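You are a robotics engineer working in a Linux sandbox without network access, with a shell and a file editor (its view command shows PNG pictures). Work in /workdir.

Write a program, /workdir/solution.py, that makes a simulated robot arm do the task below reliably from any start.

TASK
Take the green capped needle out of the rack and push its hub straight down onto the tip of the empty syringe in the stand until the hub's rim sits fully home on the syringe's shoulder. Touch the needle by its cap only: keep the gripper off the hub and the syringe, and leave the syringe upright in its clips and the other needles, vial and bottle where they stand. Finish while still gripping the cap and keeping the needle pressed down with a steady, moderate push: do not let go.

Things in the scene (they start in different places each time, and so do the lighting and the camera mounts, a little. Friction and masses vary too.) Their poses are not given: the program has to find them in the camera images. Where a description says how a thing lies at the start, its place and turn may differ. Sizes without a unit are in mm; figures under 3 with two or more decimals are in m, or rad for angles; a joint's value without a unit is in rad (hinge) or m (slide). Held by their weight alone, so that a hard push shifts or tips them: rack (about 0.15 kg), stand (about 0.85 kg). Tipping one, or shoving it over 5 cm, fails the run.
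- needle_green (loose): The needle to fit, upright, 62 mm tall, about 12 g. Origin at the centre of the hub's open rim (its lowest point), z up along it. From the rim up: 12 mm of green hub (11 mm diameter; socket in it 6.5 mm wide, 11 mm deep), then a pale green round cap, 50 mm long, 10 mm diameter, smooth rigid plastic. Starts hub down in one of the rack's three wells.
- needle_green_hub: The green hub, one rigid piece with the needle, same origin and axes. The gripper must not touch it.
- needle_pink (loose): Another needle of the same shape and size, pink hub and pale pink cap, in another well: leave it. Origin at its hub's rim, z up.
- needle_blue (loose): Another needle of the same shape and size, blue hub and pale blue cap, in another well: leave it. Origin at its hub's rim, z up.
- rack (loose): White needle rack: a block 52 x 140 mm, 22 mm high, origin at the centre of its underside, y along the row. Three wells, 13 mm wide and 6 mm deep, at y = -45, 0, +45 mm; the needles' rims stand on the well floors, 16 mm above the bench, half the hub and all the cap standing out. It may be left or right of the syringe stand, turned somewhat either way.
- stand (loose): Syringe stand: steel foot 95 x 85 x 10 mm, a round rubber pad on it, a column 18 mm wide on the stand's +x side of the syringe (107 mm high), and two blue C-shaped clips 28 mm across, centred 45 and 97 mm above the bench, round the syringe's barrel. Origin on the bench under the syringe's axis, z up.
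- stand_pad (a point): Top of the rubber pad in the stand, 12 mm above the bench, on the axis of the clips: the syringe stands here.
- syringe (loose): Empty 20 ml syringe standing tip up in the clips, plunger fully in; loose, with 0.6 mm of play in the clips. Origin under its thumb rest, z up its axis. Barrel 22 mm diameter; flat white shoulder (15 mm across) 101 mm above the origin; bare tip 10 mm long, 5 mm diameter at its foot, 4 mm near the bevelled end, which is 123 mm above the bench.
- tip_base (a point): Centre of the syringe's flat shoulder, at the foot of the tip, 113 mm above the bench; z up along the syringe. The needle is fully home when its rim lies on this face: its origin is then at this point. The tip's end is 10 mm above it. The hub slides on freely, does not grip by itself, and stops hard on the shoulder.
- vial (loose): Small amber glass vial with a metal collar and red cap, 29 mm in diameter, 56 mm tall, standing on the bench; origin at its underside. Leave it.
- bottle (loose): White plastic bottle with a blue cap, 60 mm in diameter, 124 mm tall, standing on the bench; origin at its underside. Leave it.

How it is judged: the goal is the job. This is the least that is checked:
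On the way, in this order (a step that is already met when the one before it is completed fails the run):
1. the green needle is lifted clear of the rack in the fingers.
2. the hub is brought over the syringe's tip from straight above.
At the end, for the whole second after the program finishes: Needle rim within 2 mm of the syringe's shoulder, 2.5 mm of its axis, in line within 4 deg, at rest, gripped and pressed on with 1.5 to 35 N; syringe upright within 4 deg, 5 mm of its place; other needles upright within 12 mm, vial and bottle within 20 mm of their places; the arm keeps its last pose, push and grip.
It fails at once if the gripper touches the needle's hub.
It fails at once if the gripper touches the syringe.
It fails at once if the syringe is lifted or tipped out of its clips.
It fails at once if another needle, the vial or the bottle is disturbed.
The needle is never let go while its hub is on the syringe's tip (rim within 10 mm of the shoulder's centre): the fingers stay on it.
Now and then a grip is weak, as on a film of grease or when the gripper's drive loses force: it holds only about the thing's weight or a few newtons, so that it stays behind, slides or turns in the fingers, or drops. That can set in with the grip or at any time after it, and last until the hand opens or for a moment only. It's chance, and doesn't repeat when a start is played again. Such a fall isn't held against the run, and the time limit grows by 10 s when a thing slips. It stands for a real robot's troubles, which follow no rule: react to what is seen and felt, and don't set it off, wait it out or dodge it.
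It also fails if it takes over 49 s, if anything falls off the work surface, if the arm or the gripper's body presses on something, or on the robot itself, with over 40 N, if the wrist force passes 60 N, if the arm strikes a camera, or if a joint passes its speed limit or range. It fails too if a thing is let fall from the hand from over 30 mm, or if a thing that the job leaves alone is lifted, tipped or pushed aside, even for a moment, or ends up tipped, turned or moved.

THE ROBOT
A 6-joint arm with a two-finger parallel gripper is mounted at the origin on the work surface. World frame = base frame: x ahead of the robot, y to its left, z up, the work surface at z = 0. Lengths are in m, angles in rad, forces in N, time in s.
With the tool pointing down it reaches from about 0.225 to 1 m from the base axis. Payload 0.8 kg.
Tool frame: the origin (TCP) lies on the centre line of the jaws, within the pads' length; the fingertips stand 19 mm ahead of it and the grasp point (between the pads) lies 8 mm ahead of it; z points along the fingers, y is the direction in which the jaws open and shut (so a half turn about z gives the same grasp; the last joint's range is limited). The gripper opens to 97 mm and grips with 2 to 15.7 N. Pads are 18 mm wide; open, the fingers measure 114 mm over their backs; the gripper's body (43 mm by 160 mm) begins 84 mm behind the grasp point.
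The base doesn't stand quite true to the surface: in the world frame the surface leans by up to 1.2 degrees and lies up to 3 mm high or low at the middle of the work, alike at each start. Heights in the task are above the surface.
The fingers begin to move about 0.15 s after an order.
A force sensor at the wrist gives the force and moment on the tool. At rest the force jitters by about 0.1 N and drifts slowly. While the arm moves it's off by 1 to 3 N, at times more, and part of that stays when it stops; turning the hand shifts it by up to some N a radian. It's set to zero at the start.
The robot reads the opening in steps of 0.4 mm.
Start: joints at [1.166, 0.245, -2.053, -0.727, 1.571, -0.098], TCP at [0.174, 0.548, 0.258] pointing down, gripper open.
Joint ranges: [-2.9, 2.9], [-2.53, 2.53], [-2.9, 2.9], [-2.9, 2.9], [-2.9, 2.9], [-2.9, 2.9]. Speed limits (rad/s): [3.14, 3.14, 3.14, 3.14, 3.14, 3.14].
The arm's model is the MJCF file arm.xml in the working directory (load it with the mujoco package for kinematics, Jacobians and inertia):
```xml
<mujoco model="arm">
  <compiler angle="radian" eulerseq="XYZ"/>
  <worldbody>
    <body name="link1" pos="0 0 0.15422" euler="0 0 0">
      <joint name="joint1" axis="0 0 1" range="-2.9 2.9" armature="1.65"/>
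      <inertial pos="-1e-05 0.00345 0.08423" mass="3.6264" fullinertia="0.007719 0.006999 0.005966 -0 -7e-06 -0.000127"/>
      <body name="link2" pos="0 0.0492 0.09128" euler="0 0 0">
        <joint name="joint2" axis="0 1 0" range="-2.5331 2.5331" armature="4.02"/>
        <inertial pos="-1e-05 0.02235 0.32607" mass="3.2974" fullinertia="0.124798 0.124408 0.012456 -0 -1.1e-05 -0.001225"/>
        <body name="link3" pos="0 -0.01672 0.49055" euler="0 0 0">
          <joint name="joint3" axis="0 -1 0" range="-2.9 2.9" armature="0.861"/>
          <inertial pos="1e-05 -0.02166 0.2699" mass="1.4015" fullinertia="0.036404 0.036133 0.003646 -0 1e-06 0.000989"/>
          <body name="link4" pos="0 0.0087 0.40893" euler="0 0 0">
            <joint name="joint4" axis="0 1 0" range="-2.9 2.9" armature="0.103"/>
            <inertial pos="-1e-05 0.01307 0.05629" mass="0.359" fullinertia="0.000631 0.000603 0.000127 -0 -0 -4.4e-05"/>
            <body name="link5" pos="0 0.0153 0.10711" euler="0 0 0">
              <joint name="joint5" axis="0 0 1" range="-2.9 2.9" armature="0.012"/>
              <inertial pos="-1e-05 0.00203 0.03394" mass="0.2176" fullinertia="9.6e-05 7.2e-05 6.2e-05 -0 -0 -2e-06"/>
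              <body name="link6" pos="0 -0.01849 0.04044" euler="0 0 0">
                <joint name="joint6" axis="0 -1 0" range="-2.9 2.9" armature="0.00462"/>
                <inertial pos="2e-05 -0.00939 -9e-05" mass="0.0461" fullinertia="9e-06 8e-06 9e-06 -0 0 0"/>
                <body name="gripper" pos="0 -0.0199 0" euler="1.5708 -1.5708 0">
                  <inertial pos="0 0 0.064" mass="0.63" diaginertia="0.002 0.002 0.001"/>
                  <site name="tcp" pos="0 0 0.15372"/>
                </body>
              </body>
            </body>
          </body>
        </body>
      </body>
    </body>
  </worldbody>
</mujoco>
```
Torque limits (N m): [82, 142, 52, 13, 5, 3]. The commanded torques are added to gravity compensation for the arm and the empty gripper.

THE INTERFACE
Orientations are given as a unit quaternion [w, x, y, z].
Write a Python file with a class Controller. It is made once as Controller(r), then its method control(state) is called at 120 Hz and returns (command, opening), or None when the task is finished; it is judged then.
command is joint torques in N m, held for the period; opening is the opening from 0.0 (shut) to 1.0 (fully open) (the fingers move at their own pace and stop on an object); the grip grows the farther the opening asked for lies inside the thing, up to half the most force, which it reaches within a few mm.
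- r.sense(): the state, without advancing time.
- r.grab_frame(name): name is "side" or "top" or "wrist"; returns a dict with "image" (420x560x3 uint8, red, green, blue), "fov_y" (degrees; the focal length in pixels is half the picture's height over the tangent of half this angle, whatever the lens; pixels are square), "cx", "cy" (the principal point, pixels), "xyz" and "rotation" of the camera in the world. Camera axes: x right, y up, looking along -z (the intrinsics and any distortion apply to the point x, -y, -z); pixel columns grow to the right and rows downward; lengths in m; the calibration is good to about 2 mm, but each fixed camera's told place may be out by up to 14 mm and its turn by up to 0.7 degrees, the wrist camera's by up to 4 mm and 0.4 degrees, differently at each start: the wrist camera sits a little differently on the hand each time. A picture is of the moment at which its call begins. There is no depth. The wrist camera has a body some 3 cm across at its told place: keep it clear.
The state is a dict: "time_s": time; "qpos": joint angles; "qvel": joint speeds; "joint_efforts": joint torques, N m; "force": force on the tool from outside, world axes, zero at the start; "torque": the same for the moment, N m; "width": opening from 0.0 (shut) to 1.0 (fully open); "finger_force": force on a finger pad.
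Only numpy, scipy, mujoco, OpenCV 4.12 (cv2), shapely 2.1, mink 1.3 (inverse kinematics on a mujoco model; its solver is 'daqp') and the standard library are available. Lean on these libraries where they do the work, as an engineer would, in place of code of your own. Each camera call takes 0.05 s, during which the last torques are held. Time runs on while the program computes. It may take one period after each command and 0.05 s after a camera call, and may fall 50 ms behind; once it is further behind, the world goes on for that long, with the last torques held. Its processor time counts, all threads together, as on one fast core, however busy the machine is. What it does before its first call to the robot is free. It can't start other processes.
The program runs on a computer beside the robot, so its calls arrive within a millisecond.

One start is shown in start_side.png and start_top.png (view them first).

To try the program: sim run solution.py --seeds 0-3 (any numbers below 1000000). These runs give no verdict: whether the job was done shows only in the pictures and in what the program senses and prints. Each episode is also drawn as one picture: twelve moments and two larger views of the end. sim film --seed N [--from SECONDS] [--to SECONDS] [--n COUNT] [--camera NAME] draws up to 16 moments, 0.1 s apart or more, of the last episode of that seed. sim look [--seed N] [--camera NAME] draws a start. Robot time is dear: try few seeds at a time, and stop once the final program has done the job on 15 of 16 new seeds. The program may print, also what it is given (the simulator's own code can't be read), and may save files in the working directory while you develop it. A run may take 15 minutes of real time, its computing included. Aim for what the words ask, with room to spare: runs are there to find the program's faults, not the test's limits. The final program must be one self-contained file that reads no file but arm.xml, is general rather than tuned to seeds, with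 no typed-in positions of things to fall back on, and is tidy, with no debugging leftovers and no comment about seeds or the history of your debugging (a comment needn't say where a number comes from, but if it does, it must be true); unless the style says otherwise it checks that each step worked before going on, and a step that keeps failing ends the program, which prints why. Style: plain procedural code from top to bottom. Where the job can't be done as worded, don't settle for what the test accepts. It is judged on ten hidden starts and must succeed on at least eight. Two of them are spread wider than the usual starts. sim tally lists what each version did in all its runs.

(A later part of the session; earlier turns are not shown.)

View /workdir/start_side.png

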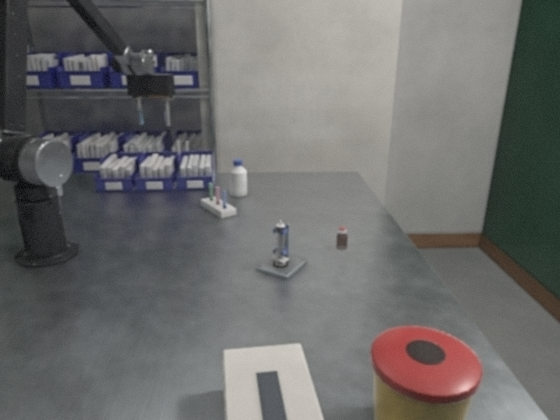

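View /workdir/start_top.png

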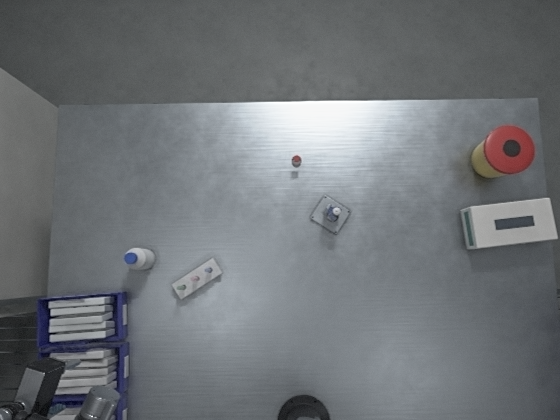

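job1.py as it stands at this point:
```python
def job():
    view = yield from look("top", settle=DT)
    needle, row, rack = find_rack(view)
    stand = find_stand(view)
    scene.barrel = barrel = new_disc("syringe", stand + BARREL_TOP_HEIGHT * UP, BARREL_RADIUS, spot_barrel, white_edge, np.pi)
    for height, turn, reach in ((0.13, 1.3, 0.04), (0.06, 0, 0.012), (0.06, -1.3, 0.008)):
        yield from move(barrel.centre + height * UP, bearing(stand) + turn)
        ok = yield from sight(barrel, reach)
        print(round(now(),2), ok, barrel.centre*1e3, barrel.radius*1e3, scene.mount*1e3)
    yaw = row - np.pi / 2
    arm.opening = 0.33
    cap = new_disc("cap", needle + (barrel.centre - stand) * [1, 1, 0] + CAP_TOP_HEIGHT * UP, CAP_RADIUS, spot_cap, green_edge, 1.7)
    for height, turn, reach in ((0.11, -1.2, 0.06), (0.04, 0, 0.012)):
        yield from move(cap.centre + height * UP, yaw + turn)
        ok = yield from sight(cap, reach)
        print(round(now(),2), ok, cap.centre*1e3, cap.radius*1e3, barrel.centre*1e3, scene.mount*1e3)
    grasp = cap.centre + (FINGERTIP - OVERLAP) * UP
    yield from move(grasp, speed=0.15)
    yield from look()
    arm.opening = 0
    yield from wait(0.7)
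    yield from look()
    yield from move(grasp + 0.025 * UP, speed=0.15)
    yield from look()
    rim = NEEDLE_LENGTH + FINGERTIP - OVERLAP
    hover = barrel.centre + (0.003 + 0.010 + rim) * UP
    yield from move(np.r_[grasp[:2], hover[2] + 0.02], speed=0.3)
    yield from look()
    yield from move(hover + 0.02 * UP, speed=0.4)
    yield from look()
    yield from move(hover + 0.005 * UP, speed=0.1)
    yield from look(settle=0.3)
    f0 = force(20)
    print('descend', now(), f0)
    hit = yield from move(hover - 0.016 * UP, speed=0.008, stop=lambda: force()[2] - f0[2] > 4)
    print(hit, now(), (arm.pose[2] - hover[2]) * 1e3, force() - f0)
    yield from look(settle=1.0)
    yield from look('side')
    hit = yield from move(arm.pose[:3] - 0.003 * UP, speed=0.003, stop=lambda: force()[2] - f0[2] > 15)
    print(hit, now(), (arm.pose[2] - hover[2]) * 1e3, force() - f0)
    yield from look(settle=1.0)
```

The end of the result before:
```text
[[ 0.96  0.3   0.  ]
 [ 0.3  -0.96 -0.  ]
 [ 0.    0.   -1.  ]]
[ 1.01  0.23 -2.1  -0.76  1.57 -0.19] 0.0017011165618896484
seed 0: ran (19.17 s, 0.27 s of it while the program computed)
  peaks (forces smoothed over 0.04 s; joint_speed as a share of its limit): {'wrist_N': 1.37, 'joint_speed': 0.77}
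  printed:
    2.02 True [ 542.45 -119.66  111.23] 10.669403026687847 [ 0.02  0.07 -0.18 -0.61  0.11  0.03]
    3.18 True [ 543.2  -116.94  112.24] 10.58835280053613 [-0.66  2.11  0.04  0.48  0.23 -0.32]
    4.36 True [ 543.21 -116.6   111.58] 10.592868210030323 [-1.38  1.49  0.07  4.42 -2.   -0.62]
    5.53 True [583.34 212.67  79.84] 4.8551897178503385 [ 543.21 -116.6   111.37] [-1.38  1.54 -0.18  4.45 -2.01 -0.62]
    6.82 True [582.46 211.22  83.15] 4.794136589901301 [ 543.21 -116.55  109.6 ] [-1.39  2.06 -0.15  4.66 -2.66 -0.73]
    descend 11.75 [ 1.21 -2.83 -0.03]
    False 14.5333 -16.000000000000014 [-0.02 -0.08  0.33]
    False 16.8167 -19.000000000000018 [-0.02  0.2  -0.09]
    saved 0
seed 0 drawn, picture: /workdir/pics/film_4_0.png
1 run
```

```bash
cd /workdir; cp m.png m2.png; cat > show.py <<'E'
import pickle,numpy as np,cv2,sys
np.set_printoptions(precision=2,suppress=True,linewidth=200)
FR,L,sc=pickle.load(open(f'd/run{sys.argv[1]}.pkl','rb'))
I=[]
for f in FR[int(sys.argv[2]):]:
    if not f.on_wrist: continue
    im=cv2.resize(f.image[205:375,170:300,::-1],None,fx=3,fy=3,interpolation=cv2.INTER_CUBIC); cv2.putText(im,'%.1f'%f.t,(5,20),0,.7,(0,255,255),2); I.append(im)
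while len(I)%5: I.append(I[0]*0)
cv2.imwrite('m.png',np.vstack([np.hstack(I[k:k+5]) for k in range(0,len(I),5)]))
if len(sys.argv)>3:
  for l in L[(L[:,0]>float(sys.argv[3]))&(L[:,0]<float(sys.argv[4]))][::int(sys.argv[5])]: print(round(l[0],2),l[1:4]*1e3,(l[1:4]-l[4:7])*1e3,l[7:10],round(l[10]*97,1),round(l[11],1))
E
python show.py 0 5 6.8 19 14
```

View /workdir/m.png

View /workdir/pics/film_4_0.png

```text
6.81 [583.4  212.67 119.89] [0.06 0.   0.05] [ 1.31 -2.84 -0.04] 32.2 0.0
6.98 [583.13 212.61 116.02] [-0.14  0.05 -0.16] [ 1.23 -2.86  1.  ] 32.2 0.0
7.09 [582.89 212.31 101.2 ] [-0.1   0.21 -0.03] [ 0.59 -2.35  0.59] 32.2 0.0
7.21 [582.71 211.55  83.81] [ 0.03 -0.02 -0.03] [ 0.96 -2.61 -0.12] 32.2 0.0
7.32 [582.48 211.27  73.08] [-0.    0.02  0.04] [ 1.79 -3.03 -0.73] 32.2 0.0
7.44 [582.53 211.26  72.22] [0.07 0.04 0.07] [ 1.24 -3.05 -0.06] 32.2 0.0
7.61 [582.53 211.27  72.21] [0.07 0.05 0.07] [ 1.48 -3.05 -0.08] 32.2 0.0
7.72 [582.51 211.27  72.2 ] [0.05 0.05 0.06] [ 1.32 -3.1  -0.09] 32.2 0.0
7.84 [582.53 211.27  72.21] [0.06 0.05 0.07] [ 1.54 -3.04 -0.09] 21.7 0.0
7.96 [582.52 211.28  72.2 ] [0.06 0.06 0.06] [ 1.33 -2.98 -0.21] 9.8 7.8
8.07 [582.52 211.27  72.21] [0.06 0.05 0.06] [ 1.57 -2.87 -0.22] 9.8 7.8
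8.19 [582.51 211.28  72.2 ] [0.05 0.06 0.06] [ 1.5  -2.97 -0.06] 9.8 7.8
8.31 [582.51 211.27  72.2 ] [0.05 0.05 0.05] [ 1.38 -3.07 -0.16] 9.8 7.8
8.48 [582.31 211.22  73.58] [-0.15 -0.   -0.5 ] [ 0.92 -3.26 -1.04] 9.8 7.8
8.59 [582.17 211.19  88.76] [-0.29 -0.03 -0.19] [ 1.37 -3.09 -0.59] 9.8 7.8
8.71 [582.41 211.25  97.01] [-0.05  0.03 -0.11] [ 1.18 -3.23  0.23] 9.8 7.8
8.82 [582.43 211.24  97.11] [-0.03  0.02 -0.03] [ 1.27 -2.8  -0.31] 9.8 7.8
8.99 [582.53 211.26  99.3 ] [0.07 0.04 0.11] [ 1.08 -3.64 -0.2 ] 9.8 7.8
9.11 [582.44 211.24 115.83] [-0.02  0.02 -0.01] [ 0.11 -3.39 -1.27] 9.8 7.8
9.22 [582.5  211.27 148.09] [0.04 0.05 0.03] [ 0.6  -3.18 -1.56] 9.8 7.8
9.34 [582.43 211.24 178.71] [-0.03  0.02  0.  ] [ 2.01 -2.59  0.49] 9.8 7.8
9.46 [582.43 211.25 192.49] [-0.03  0.03 -0.01] [ 1.14 -3.26  0.87] 9.8 7.8
9.57 [582.41 211.24 193.52] [-0.05  0.02 -0.08] [ 1.46 -3.11 -0.57] 9.8 7.8
9.74 [582.41 211.2  193.54] [-0.04  0.05 -0.05] [ 1.   -2.34 -0.77] 9.8 7.8
9.86 [581.9  205.76 193.72] [0.1  0.06 0.12] [ 0.65 -2.22 -0.17] 9.8 7.8
9.98 [579.33 185.08 193.62] [-0.    0.03  0.03] [-0.63 -1.1  -0.52] 9.8 7.8
10.09 [574.87 147.77 193.6 ] [ 0.   -0.03  0.  ] [ 2.37 -2.45  0.03] 9.8 7.8
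10.21 [569.4  102.06 193.65] [0.02 0.06 0.05] [-0.45 -1.5  -0.36] 9.8 7.8
10.32 [563.84  55.66 193.6 ] [ 0.01 -0.01  0.  ] [ 2.4  -3.28 -0.47] 9.8 7.8
10.44 [558.27   9.34 193.58] [-0.02  0.01 -0.01] [ 0.59 -0.67  0.06] 9.8 7.8
10.56 [552.75 -36.99 193.6 ] [ 0.01 -0.01  0.  ] [ 2.45 -3.07 -0.05] 9.8 7.8
10.68 [547.58 -78.65 193.59] [-0.17  0.02 -0.01] [ 1.7  -4.63  1.75] 9.8 7.8
10.79 [ 544.6  -105.68  193.66] [ 0.08 -0.04  0.06] [-0.57 -5.52  0.4 ] 9.8 7.8
10.91 [ 543.28 -115.76  193.59] [-0.02  0.02 -0.01] [ 1.89 -3.47 -0.36] 9.8 7.8
11.02 [ 543.17 -116.54  193.61] [-0.04  0.01  0.01] [ 1.27 -2.82 -0.33] 9.8 7.8
11.19 [ 543.2  -116.54  193.55] [-0.01  0.01  0.05] [ 0.76 -2.54  0.26] 9.8 2.8
11.31 [ 543.33 -116.6   185.53] [ 0.12 -0.05 -0.02] [ 0.89 -3.69 -0.2 ] 9.8 1.9
11.42 [ 543.25 -116.57  178.76] [ 0.04 -0.02  0.14] [ 1.27 -3.05 -0.86] 9.8 1.9
11.54 [ 543.23 -116.56  178.61] [ 0.01 -0.    0.01] [ 0.98 -2.87 -0.79] 9.8 1.9
11.66 [ 543.27 -116.57  178.66] [ 0.05 -0.02  0.06] [ 1.22 -2.84 -0.04] 9.8 1.9
11.82 [ 543.28 -116.58  178.65] [ 0.07 -0.02  0.07] [ 1.19 -2.79  0.36] 9.8 1.9
11.94 [ 543.05 -116.5   177.67] [-0.16  0.05 -0.13] [ 1.33 -2.59 -0.51] 9.8 1.9
12.06 [ 543.2  -116.55  176.86] [-0.02  0.   -0.  ] [ 1.54 -2.68 -0.45] 9.8 1.9
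12.18 [ 543.21 -116.56  175.91] [-0.   -0.   -0.02] [ 1.53 -3.01 -0.43] 9.8 1.9
12.29 [ 543.23 -116.55  175.02] [0.01 0.   0.03] [ 1.16 -2.64 -0.14] 9.8 1.9
12.41 [ 543.25 -116.56  174.09] [ 0.03 -0.01  0.03] [ 0.89 -2.55 -0.15] 9.8 1.9
12.52 [ 543.22 -116.55  173.14] [ 0.01 -0.    0.01] [ 1.25 -2.48 -0.17] 9.8 1.9
12.64 [ 543.23 -116.55  172.2 ] [0.02 0.   0.  ] [ 1.31 -2.61  0.1 ] 9.8 1.9
12.76 [ 543.21 -116.56  171.25] [-0.   -0.   -0.01] [ 1.36 -2.71  0.13] 9.8 1.9
12.88 [ 543.24 -116.56  170.34] [ 0.03 -0.01  0.  ] [ 1.47 -2.63  0.12] 9.8 1.9
12.99 [ 543.2  -116.55  169.4 ] [-0.01  0.    0.  ] [ 1.57 -3.27  0.14] 9.8 1.9
13.11 [ 543.22 -116.56  168.49] [ 0.01 -0.01  0.03] [ 1.62 -2.64  0.05] 9.8 1.9
13.22 [ 543.18 -116.54  167.48] [-0.03  0.01 -0.05] [ 1.2  -3.12 -0.06] 9.8 1.9
13.34 [ 543.24 -116.55  166.62] [0.02 0.   0.02] [ 1.3  -3.    0.08] 9.8 1.9
13.46 [ 543.2  -116.55  165.62] [-0.02  0.01 -0.05] [ 0.98 -2.77  0.14] 9.8 1.9
13.58 [ 543.22 -116.55  164.75] [0.01 0.   0.02] [ 1.19 -2.97 -0.16] 9.8 1.9
13.69 [ 543.24 -116.56  163.83] [ 0.02 -0.01  0.03] [ 1.29 -2.8   0.12] 9.8 1.9
13.81 [ 543.21 -116.56  162.86] [-0.   -0.01 -0.01] [ 0.92 -3.05  0.24] 9.8 1.9
13.92 [ 543.23 -116.56  161.95] [ 0.02 -0.    0.02] [ 1.13 -3.16  0.53] 9.8 1.9
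14.04 [ 543.2  -116.55  160.96] [-0.01  0.   -0.04] [ 1.1  -2.45  0.27] 9.8 1.9
14.16 [ 543.23 -116.56  160.07] [ 0.02 -0.    0.  ] [ 1.12 -2.52  0.34] 9.8 1.9
14.28 [ 543.23 -116.56  159.18] [ 0.01 -0.01  0.04] [ 1.14 -2.92  0.46] 9.8 1.9
14.39 [ 543.21 -116.55  158.18] [-0.01  0.   -0.02] [ 1.15 -2.96  0.29] 9.8 1.9
14.51 [ 543.24 -116.56  157.63] [ 0.03 -0.    0.03] [ 1.15 -2.78  0.34] 9.8 1.9
14.62 [ 543.24 -116.57  157.63] [ 0.03 -0.01  0.03] [ 1.17 -3.14  0.04] 9.8 1.9
14.74 [ 543.25 -116.56  157.63] [ 0.03 -0.01  0.04] [ 1.17 -3.02 -0.04] 9.8 1.9
14.86 [ 543.25 -116.56  157.63] [ 0.03 -0.01  0.03] [ 1.11 -3.05  0.16] 9.8 1.9
14.98 [ 543.24 -116.56  157.63] [ 0.03 -0.01  0.03] [ 1.18 -2.97  0.13] 9.8 1.9
15.09 [ 543.25 -116.57  157.64] [ 0.04 -0.01  0.04] [ 1.09 -2.97  0.23] 9.8 1.9
15.21 [ 543.24 -116.57  157.63] [ 0.03 -0.02  0.03] [ 1.1  -3.04  0.01] 9.8 1.9
15.32 [ 543.25 -116.56  157.64] [ 0.03 -0.01  0.04] [ 1.17 -2.99  0.13] 9.8 1.9
15.44 [ 543.24 -116.56  157.63] [ 0.02 -0.01  0.03] [ 1.03 -3.    0.19] 9.8 1.9
15.61 [ 543.24 -116.56  157.63] [ 0.03 -0.01  0.04] [ 0.98 -3.09  0.07] 9.8 1.9
15.78 [ 543.36 -116.61  157.54] [ 0.15 -0.05  0.02] [ 1.71 -3.03  0.13] 9.8 1.9
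15.89 [ 543.28 -116.56  157.23] [ 0.06 -0.01  0.06] [ 1.29 -2.79  0.05] 9.8 1.9
16.01 [ 543.15 -116.53  156.78] [-0.07  0.02 -0.04] [ 0.71 -2.64  0.22] 9.8 1.9
16.12 [ 543.24 -116.56  156.47] [ 0.02 -0.01 -0.  ] [ 1.38 -2.78  0.02] 9.8 1.9
16.24 [ 543.24 -116.56  156.14] [ 0.03 -0.01  0.02] [ 1.29 -2.95  0.38] 9.8 1.9
16.36 [ 543.21 -116.55  155.76] [-0.   -0.   -0.01] [ 1.12 -2.83  0.22] 9.8 1.9
16.48 [ 543.24 -116.55  155.43] [0.03 0.01 0.01] [ 1.08 -2.61  0.31] 9.8 1.9
16.59 [ 543.22 -116.56  155.11] [ 0.   -0.01  0.03] [ 1.14 -3.    0.25] 9.8 1.9
16.71 [ 543.14 -116.52  154.66] [-0.07  0.04 -0.07] [ 0.56 -2.22 -0.09] 9.8 1.9
16.82 [ 543.17 -116.54  154.59] [-0.04  0.01 -0.01] [ 1.18 -2.76 -0.02] 9.8 1.9
16.94 [ 543.19 -116.54  154.59] [-0.03  0.01 -0.01] [ 1.   -2.75 -0.1 ] 9.8 1.9
17.06 [ 543.18 -116.54  154.6 ] [-0.03  0.01  0.  ] [ 1.23 -2.62  0.01] 9.8 1.9
17.18 [ 543.19 -116.54  154.6 ] [-0.03  0.01 -0.  ] [ 1.23 -2.67 -0.1 ] 9.8 1.9
17.29 [ 543.17 -116.54  154.59] [-0.04  0.02 -0.01] [ 1.19 -3.   -0.05] 9.8 1.9
17.41 [ 543.19 -116.55  154.6 ] [-0.03  0.   -0.  ] [ 1.37 -2.69 -0.2 ] 9.8 1.9
17.52 [ 543.19 -116.54  154.61] [-0.03  0.01  0.01] [ 1.1  -2.66 -0.01] 9.8 1.9
17.64 [ 543.18 -116.54  154.6 ] [-0.03  0.01  0.  ] [ 1.27 -2.81 -0.08] 9.8 1.9
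17.76 [ 543.19 -116.54  154.6 ] [-0.03  0.01 -0.  ] [ 1.13 -2.74 -0.02] 9.8 1.9
```

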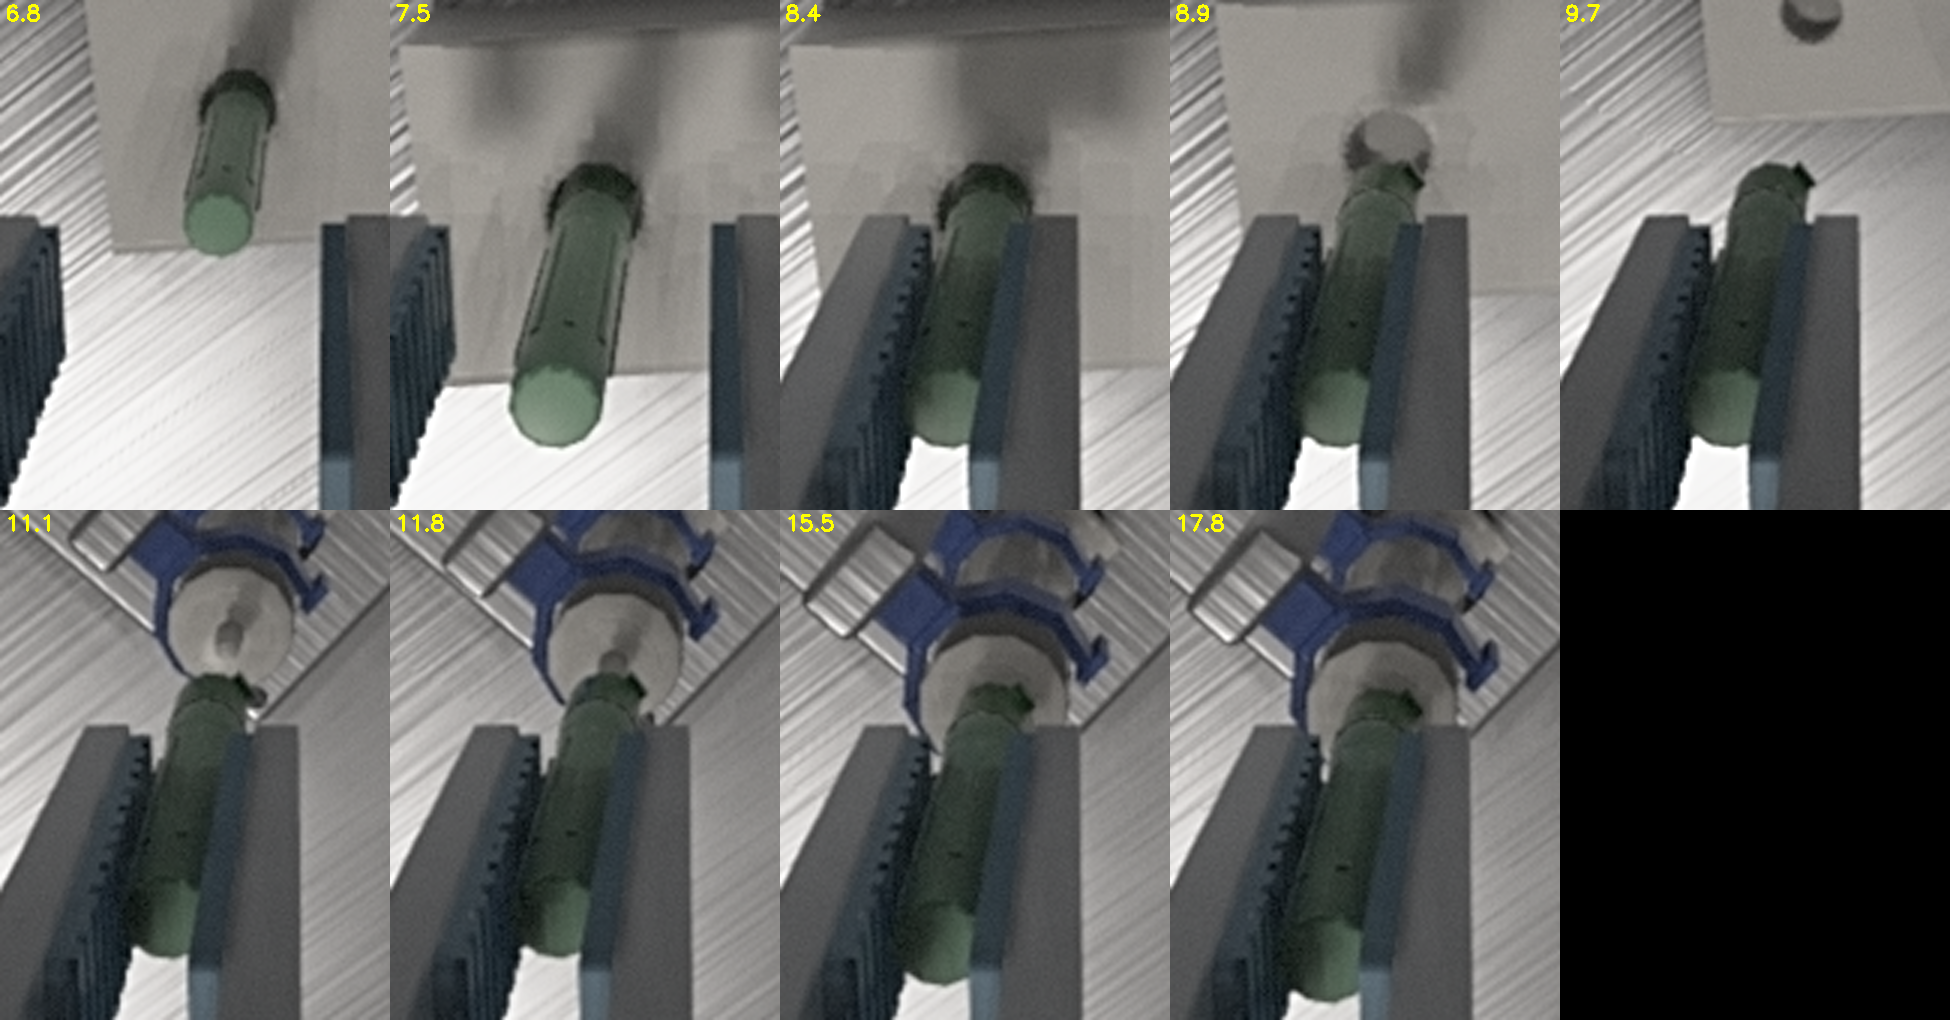

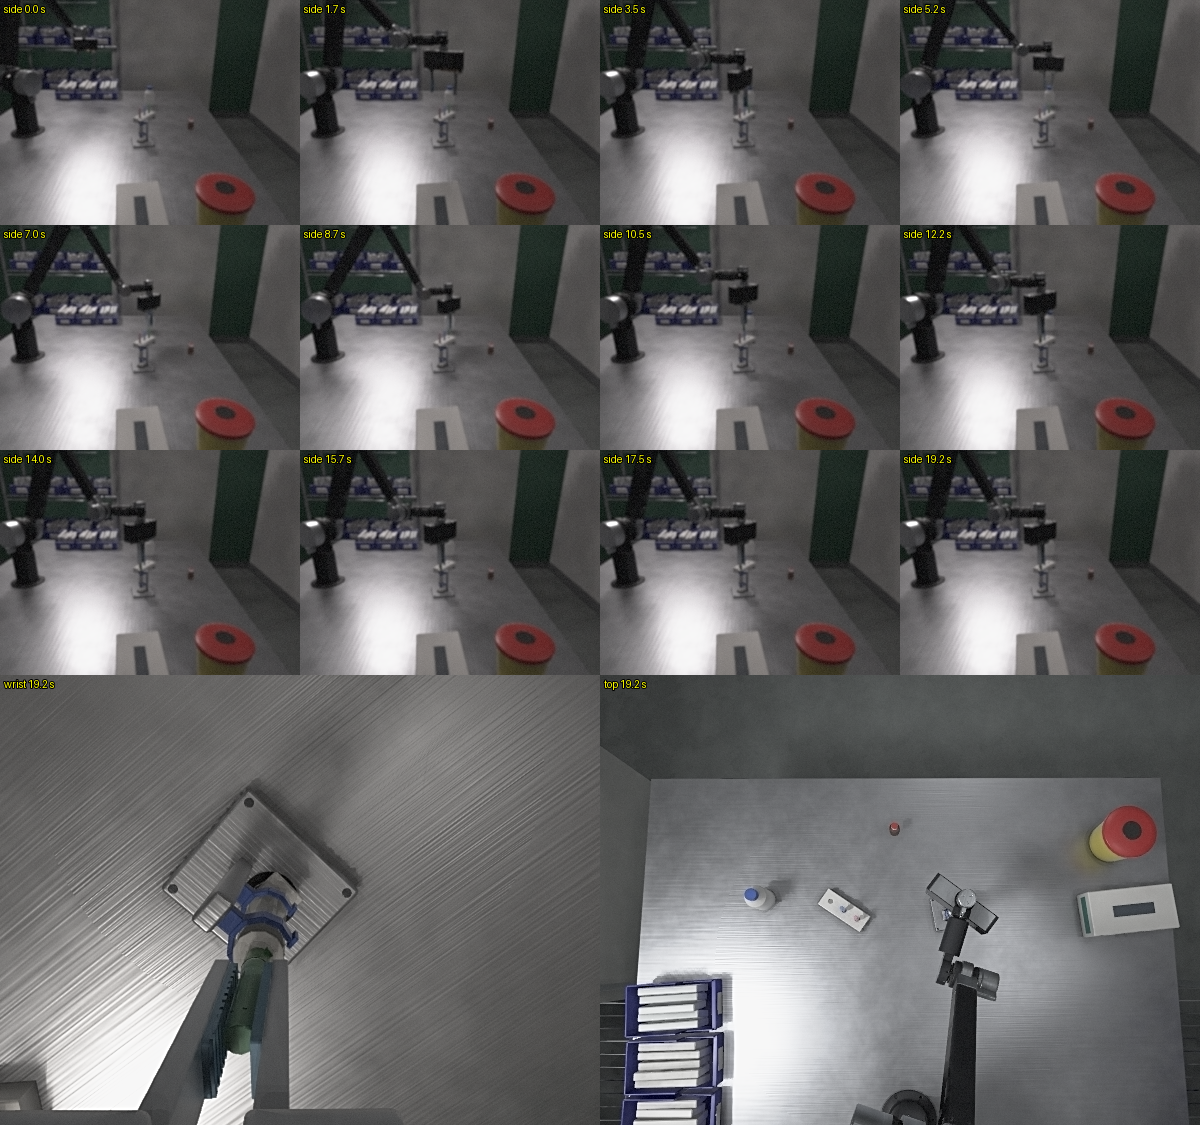

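```bash
cd /workdir; cat > hand.py <<'E'
def held_needle(grip):
    """Rim centre and axis, in the tool frame, of a needle held at grip = (x, y, slide, tilt)."""
    x, y, slide, tilt = np.moveaxis(grip, -1, 0)
    axis = np.stack([-np.sin(tilt), 0 * tilt, -np.cos(tilt)], axis=-1)
    pivot = np.stack([x, y, 0 * x + FINGERTIP - OVERLAP / 2], axis=-1)
    return pivot - axis * (NEEDLE_LENGTH - OVERLAP / 2 + slide)[..., None], axis


def in_world(tool, grip):
    rim, axis = held_needle(grip)
    return tool[0] + rim @ tool[1].T, axis @ tool[1].T


def measure_grip(view, dbg=None):
    slides, tilts = np.meshgrid(np.arange(-0.014, 0.028, 0.0007), np.arange(-0.4, 0.4, 0.012))
    grips = np.stack([0 * slides, 0 * slides, slides, tilts], axis=-1).reshape(-1, 4)
    rims, axes = in_world(view.tool, grips)
    front = np.cross(axes, view.tool[1][:, 1])
    tops = rims + NEEDLE_LENGTH * axes
    steps = np.array([-0.002, -0.001, 0.001, 0.002])[:, None, None]
    probes = np.concatenate([rims + front * (HUB_RADIUS + steps), tops - front * (CAP_RADIUS + steps)])
    colours = colours_at(view, probes)
    green = np.clip((greenness(colours) / (colours[..., 1] + 20) - 0.03) / 0.1, 0, 1)
    ends = np.array([0.5, 0.5, -0.5, -0.5]) @ green.reshape(2, 4, -1)
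    best = ends.sum(0).argmax()
    grip = grips[best]
    print(ends[:,best],grip*1e3)
    if ends[:, best].min() < 0.25:
        return None
    for _ in range(2):
        rim, axis = in_world(view.tool, grip)
        hub = trace_rim(view, rim, axis, HUB_RADIUS, dim_green_edge, facing=np.pi, arc=1.3)
        top = trace_rim(view, rim + NEEDLE_LENGTH * axis, axis, CAP_RADIUS, dim_green_edge, arc=0.7)

        def residuals(g):
            rim, axis = in_world(view.tool, g)
            return np.r_[
                rim_errors(view, hub, rim, axis, HUB_RADIUS) / 0.0002,
                rim_errors(view, top, rim + NEEDLE_LENGTH * axis, axis, CAP_RADIUS) / 0.0002,
                g / [0.0002, 0.0003, 0.02, 0.3],
            ]

        r = least_squares(residuals, grip, loss="cauchy", x_scale=[0.001, 0.001, 0.001, 0.02], ftol=1e-3); grip=r.x
    if dbg is not None: dbg+= [hub,top]; print(len(hub),len(top),np.median(abs(r.fun)))
    return grip

def dim_green_edge(profiles):
    brightness = profiles[:, :20, 1].mean(1, keepdims=True)
    return green_edge(profiles) * 130 / (brightness + 20)
E
cat head.py hand.py > lib.py; cat > t_hand.py <<'E'
import lib as S,pickle,numpy as np,cv2,sys,time
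np.set_printoptions(precision=2,suppress=True,linewidth=200)
FR,L,sc=pickle.load(open(f'd/run{sys.argv[1]}.pkl','rb')); S.scene.mount=sc['mount']
I=[]
for f in FR[int(sys.argv[2]):]:
    if not f.on_wrist: continue
    im=cv2.resize(f.image[235:375,185:275,::-1],None,fx=5,fy=5,interpolation=cv2.INTER_CUBIC); f.image=f.image.astype(np.float32)
    dbg=[]; t=time.time(); g=S.measure_grip(f,dbg)
    if g is not None: print(round(f.t,1),g*1e3,S.held_needle(g)[0]*1e3,(S.in_world(f.tool,g)[0]-sc['barrel'])*1e3,round(time.time()-t,3))
    for uv in dbg:
        for p in uv: cv2.circle(im,tuple(np.round((p-[185,235]+.5)*5-.5).astype(int)),1,(0,0,255),-1)
    I.append(im)
while len(I)%4: I.append(I[0]*0)
cv2.imwrite('m.png',np.vstack([np.hstack(I[k:k+4]) for k in range(0,len(I),4)]))
E
python t_hand.py 0 6
```

View /workdir/m.png

View /workdir/m2.png

```text
[1.   0.69] [ -0.  -0.  -0. -52.]
18 9 1.024608337461372
7.5 [ -0.02  -0.45  -0.59 -41.24] [-1.93 -0.45 50.37] [ 38.05 329.37 -87.76] 0.086
[1.   0.62] [ -0.  -0.  -0. -52.]
18 9 0.8851011883516954
8.4 [ -0.01  -0.22  -0.66 -44.61] [-2.08 -0.22 50.29] [ 37.79 329.26 -87.7 ] 0.073
[0.9  0.71] [  0.    0.    0.7 -52. ]
17 9 0.6364015131178841
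8.9 [ -0.01   0.46  -0.48 -25.09] [-1.18  0.46 50.51] [ 37.97 328.15 -63.03] 0.064
[0.69 0.75] [  0.    0.    0.7 -52. ]
18 9 0.7091198139017908
9.7 [ -0.03   0.26  -0.44 -33.85] [-1.6   0.26 50.53] [ 37.76 328.56  33.4 ] 0.073
[0.99 0.97] [ -0.  -0.  -0. -52.]
18 9 0.8497489897659479
11.1 [ -0.     0.25  -0.66 -31.13] [-1.44  0.25 50.31] [-1.34  0.7  33.7 ] 0.059
[1.   0.95] [  0.    0.    0.7 -52. ]
18 9 0.3769404590306521
11.8 [  0.01   0.5   -0.6  -31.36] [-1.45  0.5  50.38] [-1.38  0.45 18.69] 0.052
[0.98 0.95] [ -0.   -0.   -4.9 -40. ]
18 9 0.61530918790268
15.5 [  0.     0.48  -5.71 -28.41] [-1.17  0.48 45.28] [-1.18  0.32  2.77] 0.051
[1.   0.95] [ -0.   -0.   -8.4 -40. ]
18 9 0.5108946196864588
17.8 [ -0.     0.42  -8.65 -25.11] [-0.97  0.42 42.33] [-1.06  0.26  2.67] 0.054
```

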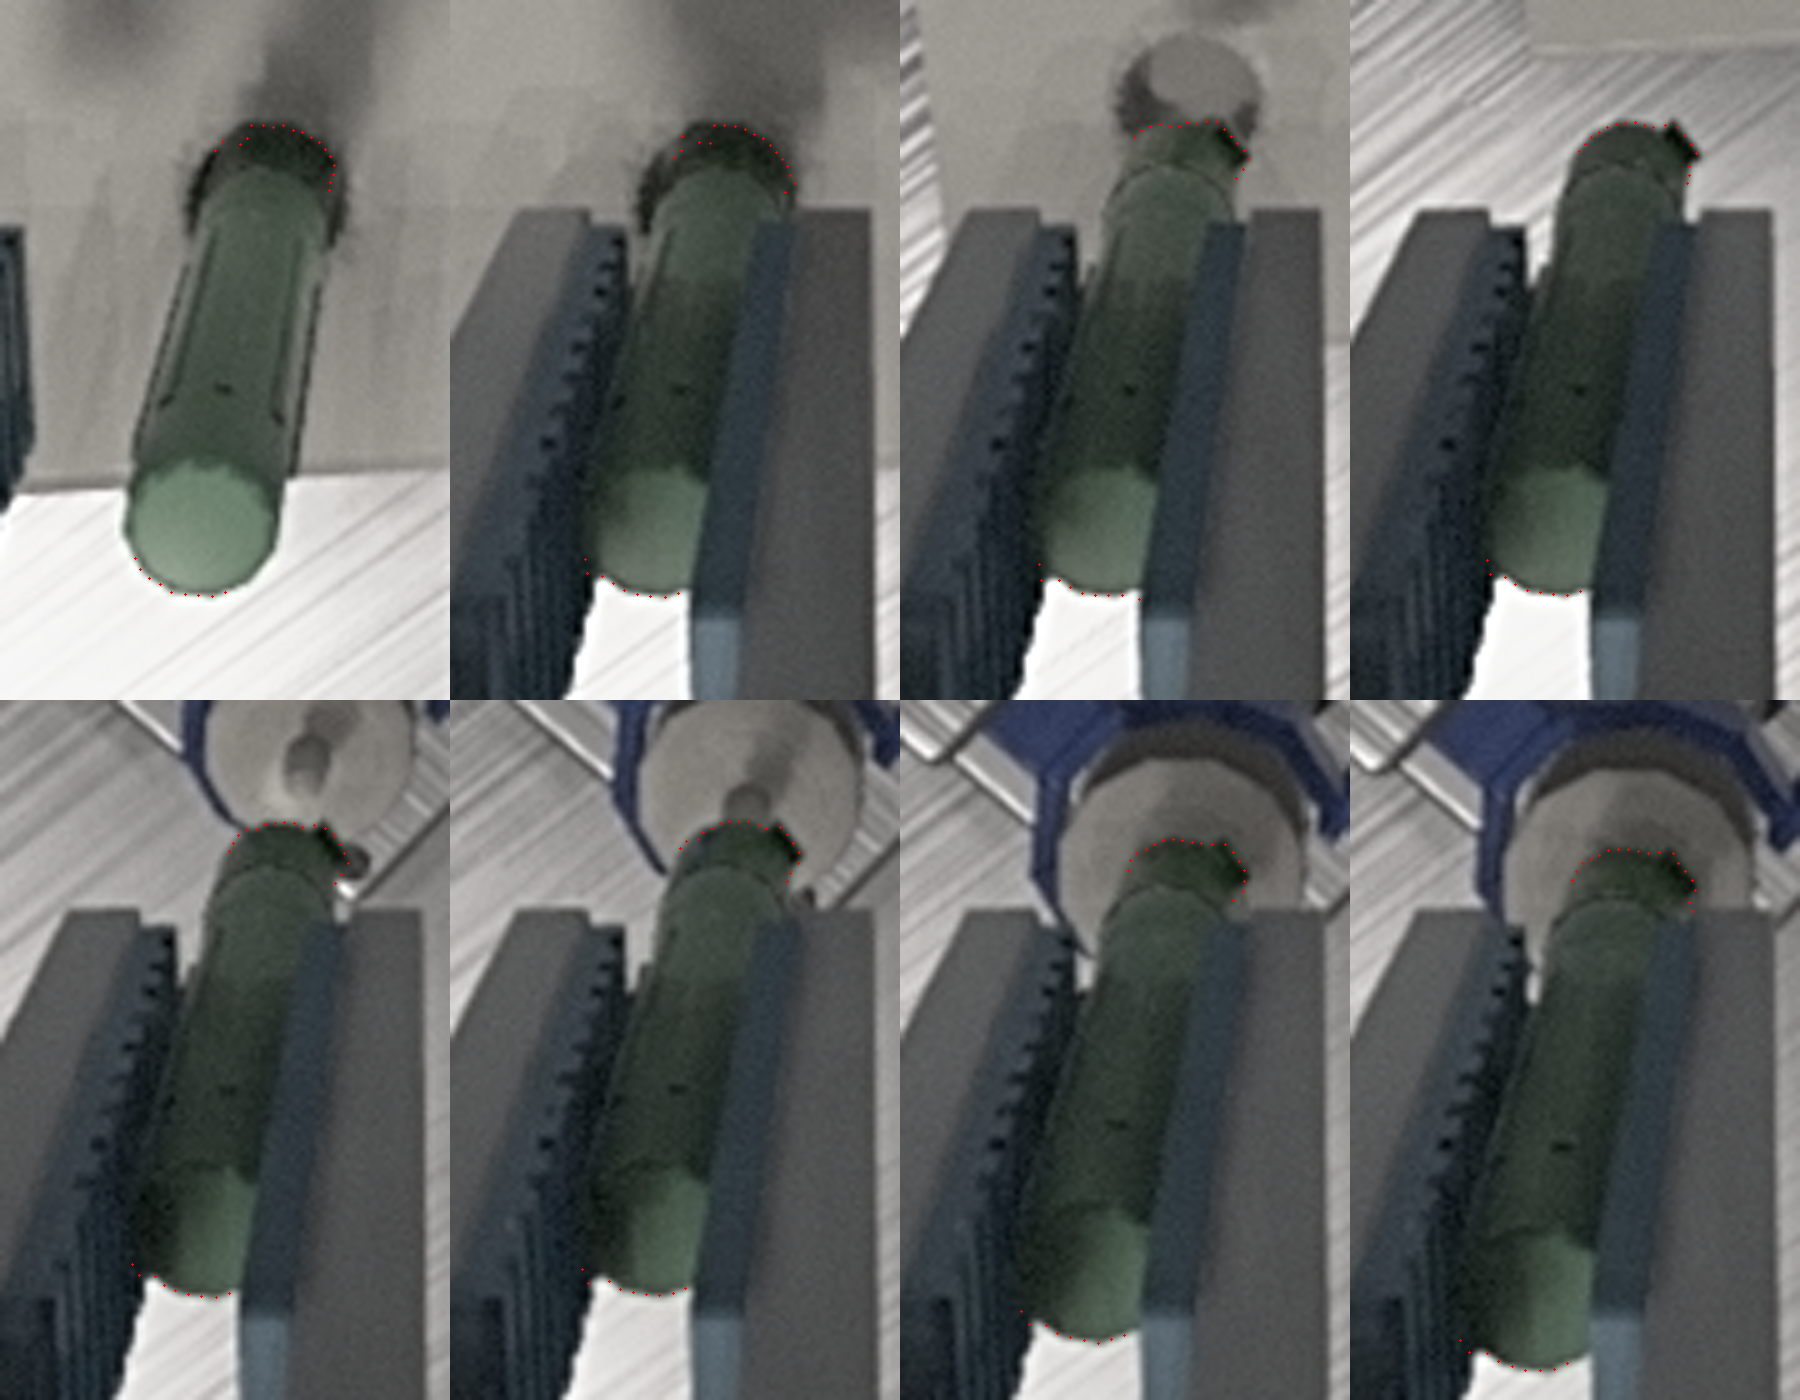

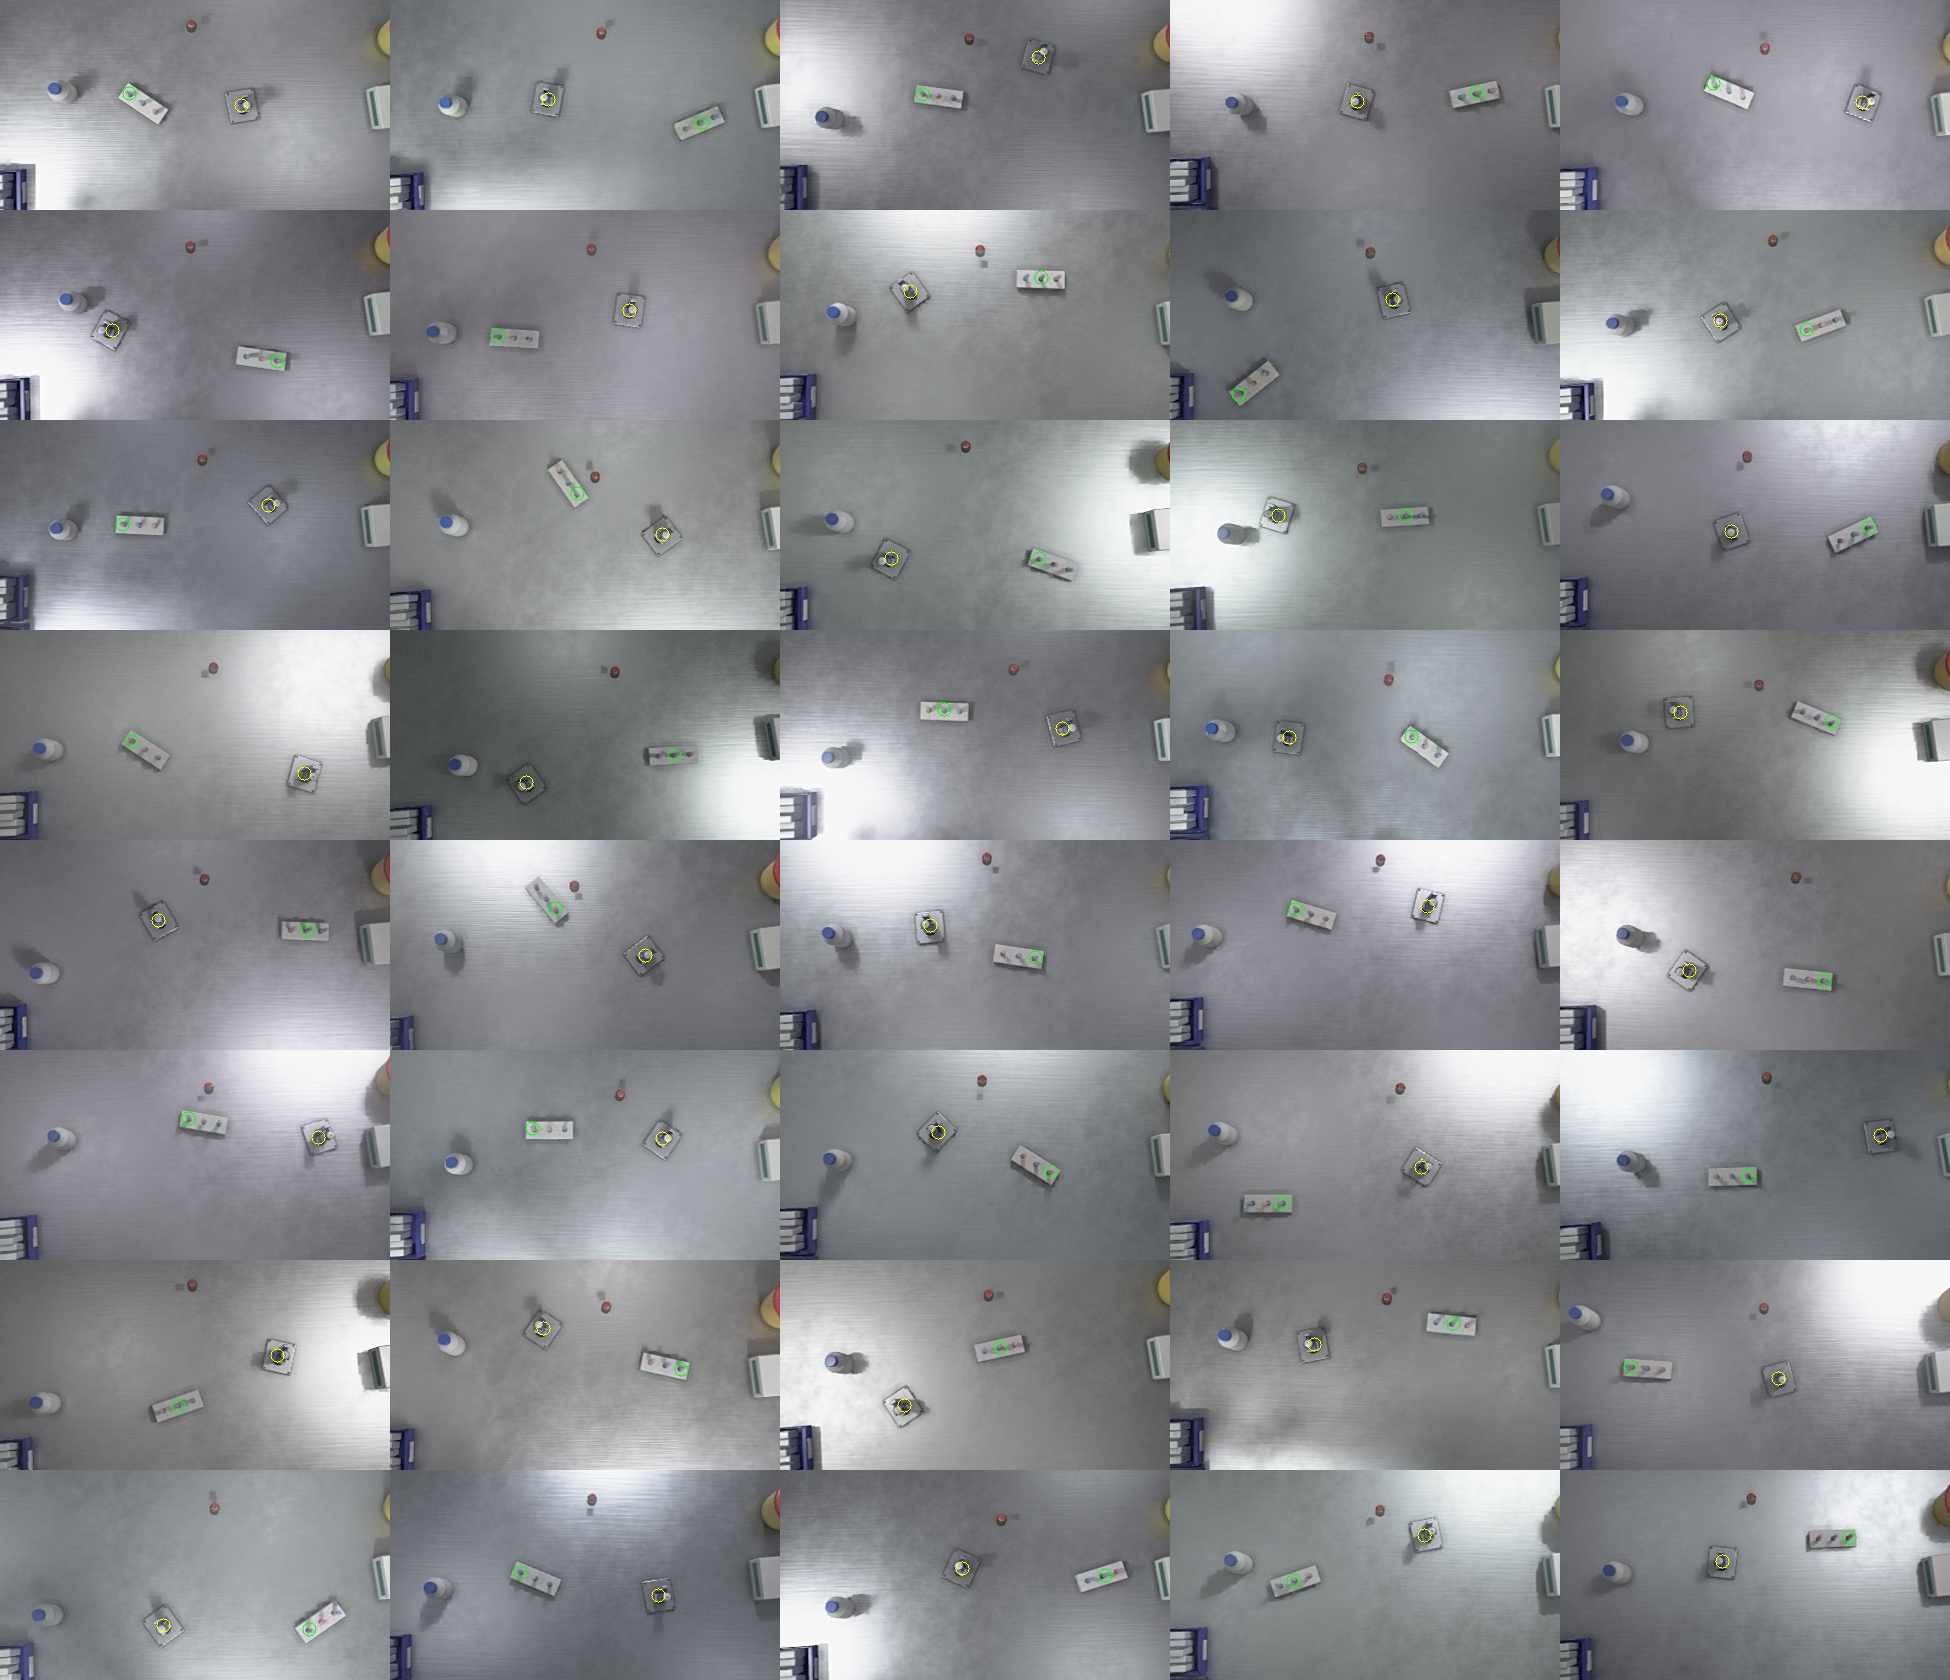

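```bash
cd /workdir; python - <<'E'
s=open('job1.py').read()
a=s.index("    arm.opening = 0\n")
s=s[:a]+'''    arm.opening = 0
    yield from wait(0.5)
    yield from move(grasp + 0.025 * UP, speed=0.15)
    yield from look()
    rim = NEEDLE_LENGTH + FINGERTIP - OVERLAP
    hover = barrel.centre + (0.003 + 0.010 + rim) * UP
    yield from move(np.r_[grasp[:2], hover[2] + 0.02], speed=0.3)
    yield from move(hover + 0.02 * UP, speed=0.4)
    yield from look()
    yield from move(hover + 0.005 * UP, speed=0.1)
    yield from look(settle=0.3)
    f0 = force(20)
    print('descend', now(), f0)
    hit = yield from move(hover - 0.014 * UP, speed=0.008, stop=lambda: force()[2] - f0[2] > 4)
    print(hit, now(), (arm.pose[2] - hover[2]) * 1e3, force() - f0)
    yield from look(settle=1.0)
    hit = yield from move(arm.pose[:3] - 0.002 * UP, speed=0.002, stop=lambda: force()[2] - f0[2] > 18)
    print(hit, now(), (arm.pose[2] - hover[2]) * 1e3, force() - f0)
    yield from look(settle=1.0)
    scene.cap=cap
'''
open('job1.py','w').write(s)
E
cat head.py job1.py ctl.py tail.py > dev.py; sim run dev.py --seeds 1-4
```

```text
seed 1: ran (18.19 s, 0.28 s of it while the program computed)
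  peaks (forces smoothed over 0.04 s; joint_speed as a share of its limit): {'wrist_N': 14.45, 'joint_speed': 0.77}
  printed:
    1.78 True [568.67 140.62 112.93] 10.73065117525105 [ 0.    0.13 -0.39 -0.71 -0.07 -0.02]
    2.94 True [571.7  143.72 116.02] 10.585672768832149 [ 2.44  1.83 -0.28  0.29 -1.33  0.  ]
    4.12 True [571.64 143.85 115.67] 10.586946491257551 [ 2.16  1.59 -0.29  2.02 -2.18  0.12]
    5.5 True [ 496.98 -305.04   77.06] 4.549475999549775 [571.64 143.85 115.84] [ 2.15  1.55 -0.15  2.01 -2.21  0.1 ]
    6.68 True [ 496.96 -304.71   73.14] 4.7089794140808525 [571.65 143.93 114.32] [ 2.3   1.85  0.4   3.07 -2.22 -0.3 ]
    descend 11.5167 [-0.84 -0.3  -0.07]
    True 13.6833 -11.533333333333285 [-0.11  0.16  4.11]
    False 15.8417 -13.533333333333285 [-0.62  0.36 14.32]
    saved 1
seed 2: ran (17.72 s, 0.2 s of it while the program computed)
  peaks (forces smoothed over 0.04 s; joint_speed as a share of its limit): {'wrist_N': 16.49, 'joint_speed': 0.77}
  printed:
    2.34 True [ 697.81 -169.24  108.83] 10.612278471887702 [ 0.02 -0.03  0.18  0.12  0.25  0.07]
    3.51 True [ 698.62 -166.08  112.2 ] 10.45778555060041 [-1.08  1.87  0.03  0.55  1.05 -0.18]
    4.68 True [ 695.84 -167.34  113.97] 10.502681740226038 [10.42 -1.2  -0.85  1.48 49.98 -0.04]
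    5.92 True [581.04 181.22  80.4 ] 4.8974966590009865 [ 695.84 -167.34  113.59] [10.4  -1.12 -1.32  1.54 49.97 -0.04]
    7.05 True [580.64 175.84  84.04] 4.938098981805547 [ 696.99 -166.36  106.22] [ 4.14  0.3  -0.09  8.25 20.68 -8.97]
    descend 11.5 [-0.71 -0.45  0.15]
    True 13.2083 -7.866666666666633 [ 0.32 -0.06  4.03]
    False 15.3667 -9.866666666666635 [-0.17  0.51 15.3 ]
    saved 3
seed 3: ran (17.92 s, 0.19 s of it while the program computed)
  peaks (forces smoothed over 0.04 s; joint_speed as a share of its limit): {'wrist_N': 14.87, 'joint_speed': 0.76}
  printed:
    1.85 True [535.54  79.03 112.65] 10.761092607222258 [ 0.02  0.08 -0.37  0.38 -0.01  0.  ]
    3.02 True [536.19  79.84 114.1 ] 10.693455513784134 [ 0.36  0.71 -0.35  0.05  0.04  0.04]
    4.2 True [536.34  80.09 113.99] 10.669917681977449 [-0.62  0.75 -0.34  0.82 -3.93 -1.57]
    5.41 True [ 572.86 -271.6    79.27] 4.760082861251521 [536.34  80.09 113.82] [-0.62  0.78 -0.54  0.87 -3.92 -1.57]
    6.53 True [ 572.45 -270.06   73.64] 4.825705182750527 [536.35  80.12 114.4 ] [-0.77  0.48  0.12  1.59 -4.51 -1.45]
    descend 11.125 [ 0.08 -0.55 -0.39]
    True 13.4083 -12.466666666666626 [-0.36 -0.12  4.53]
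    False 15.5667 -14.466666666666628 [-0.26  0.04 14.74]
    saved 2
seed 4: ran (17.89 s, 0.25 s of it while the program computed)
  peaks (forces smoothed over 0.04 s; joint_speed as a share of its limit): {'wrist_N': 15.21, 'joint_speed': 0.77}
  printed:
    2.41 True [ 568.47 -277.5   108.73] 10.521655595896181 [-0.01 -0.05  0.19 -0.35 -0.3  -0.08]
    3.58 True [ 567.64 -281.73  117.66] 10.238635361502615 [ 1.31 -5.4  -1.47 -2.1  -1.92 -0.01]
    4.74 True [ 568.86 -277.55  111.13] 10.465701670671125 [ -8.15 -14.85  -0.75  52.78 -30.79  -1.14]
    6.12 True [617.73 166.16  79.44] 4.823980157733678 [ 568.86 -277.55  110.95] [ -8.16 -14.81  -1.01  52.84 -30.8   -1.14]
    7.25 True [617.04 164.87  95.25] 4.1971914446045995 [ 567.95 -277.99  116.37] [ -5.75 -16.39 -10.29  53.33 -19.19  -1.13]
    descend 11.775 [ 0.65  1.67 -0.25]
    True 13.3833 -7.066666666666638 [-0.52  0.43  4.1 ]
    False 15.5417 -9.06666666666664 [-0.16 -0.46 14.95]
    saved 4
seed 1 drawn, picture: /workdir/pics/film_8_1.png
seed 2 drawn, picture: /workdir/pics/film_8_2.png
seed 3 drawn, picture: /workdir/pics/film_8_3.png
seed 4 drawn, picture: /workdir/pics/film_8_4.png
4 run
```

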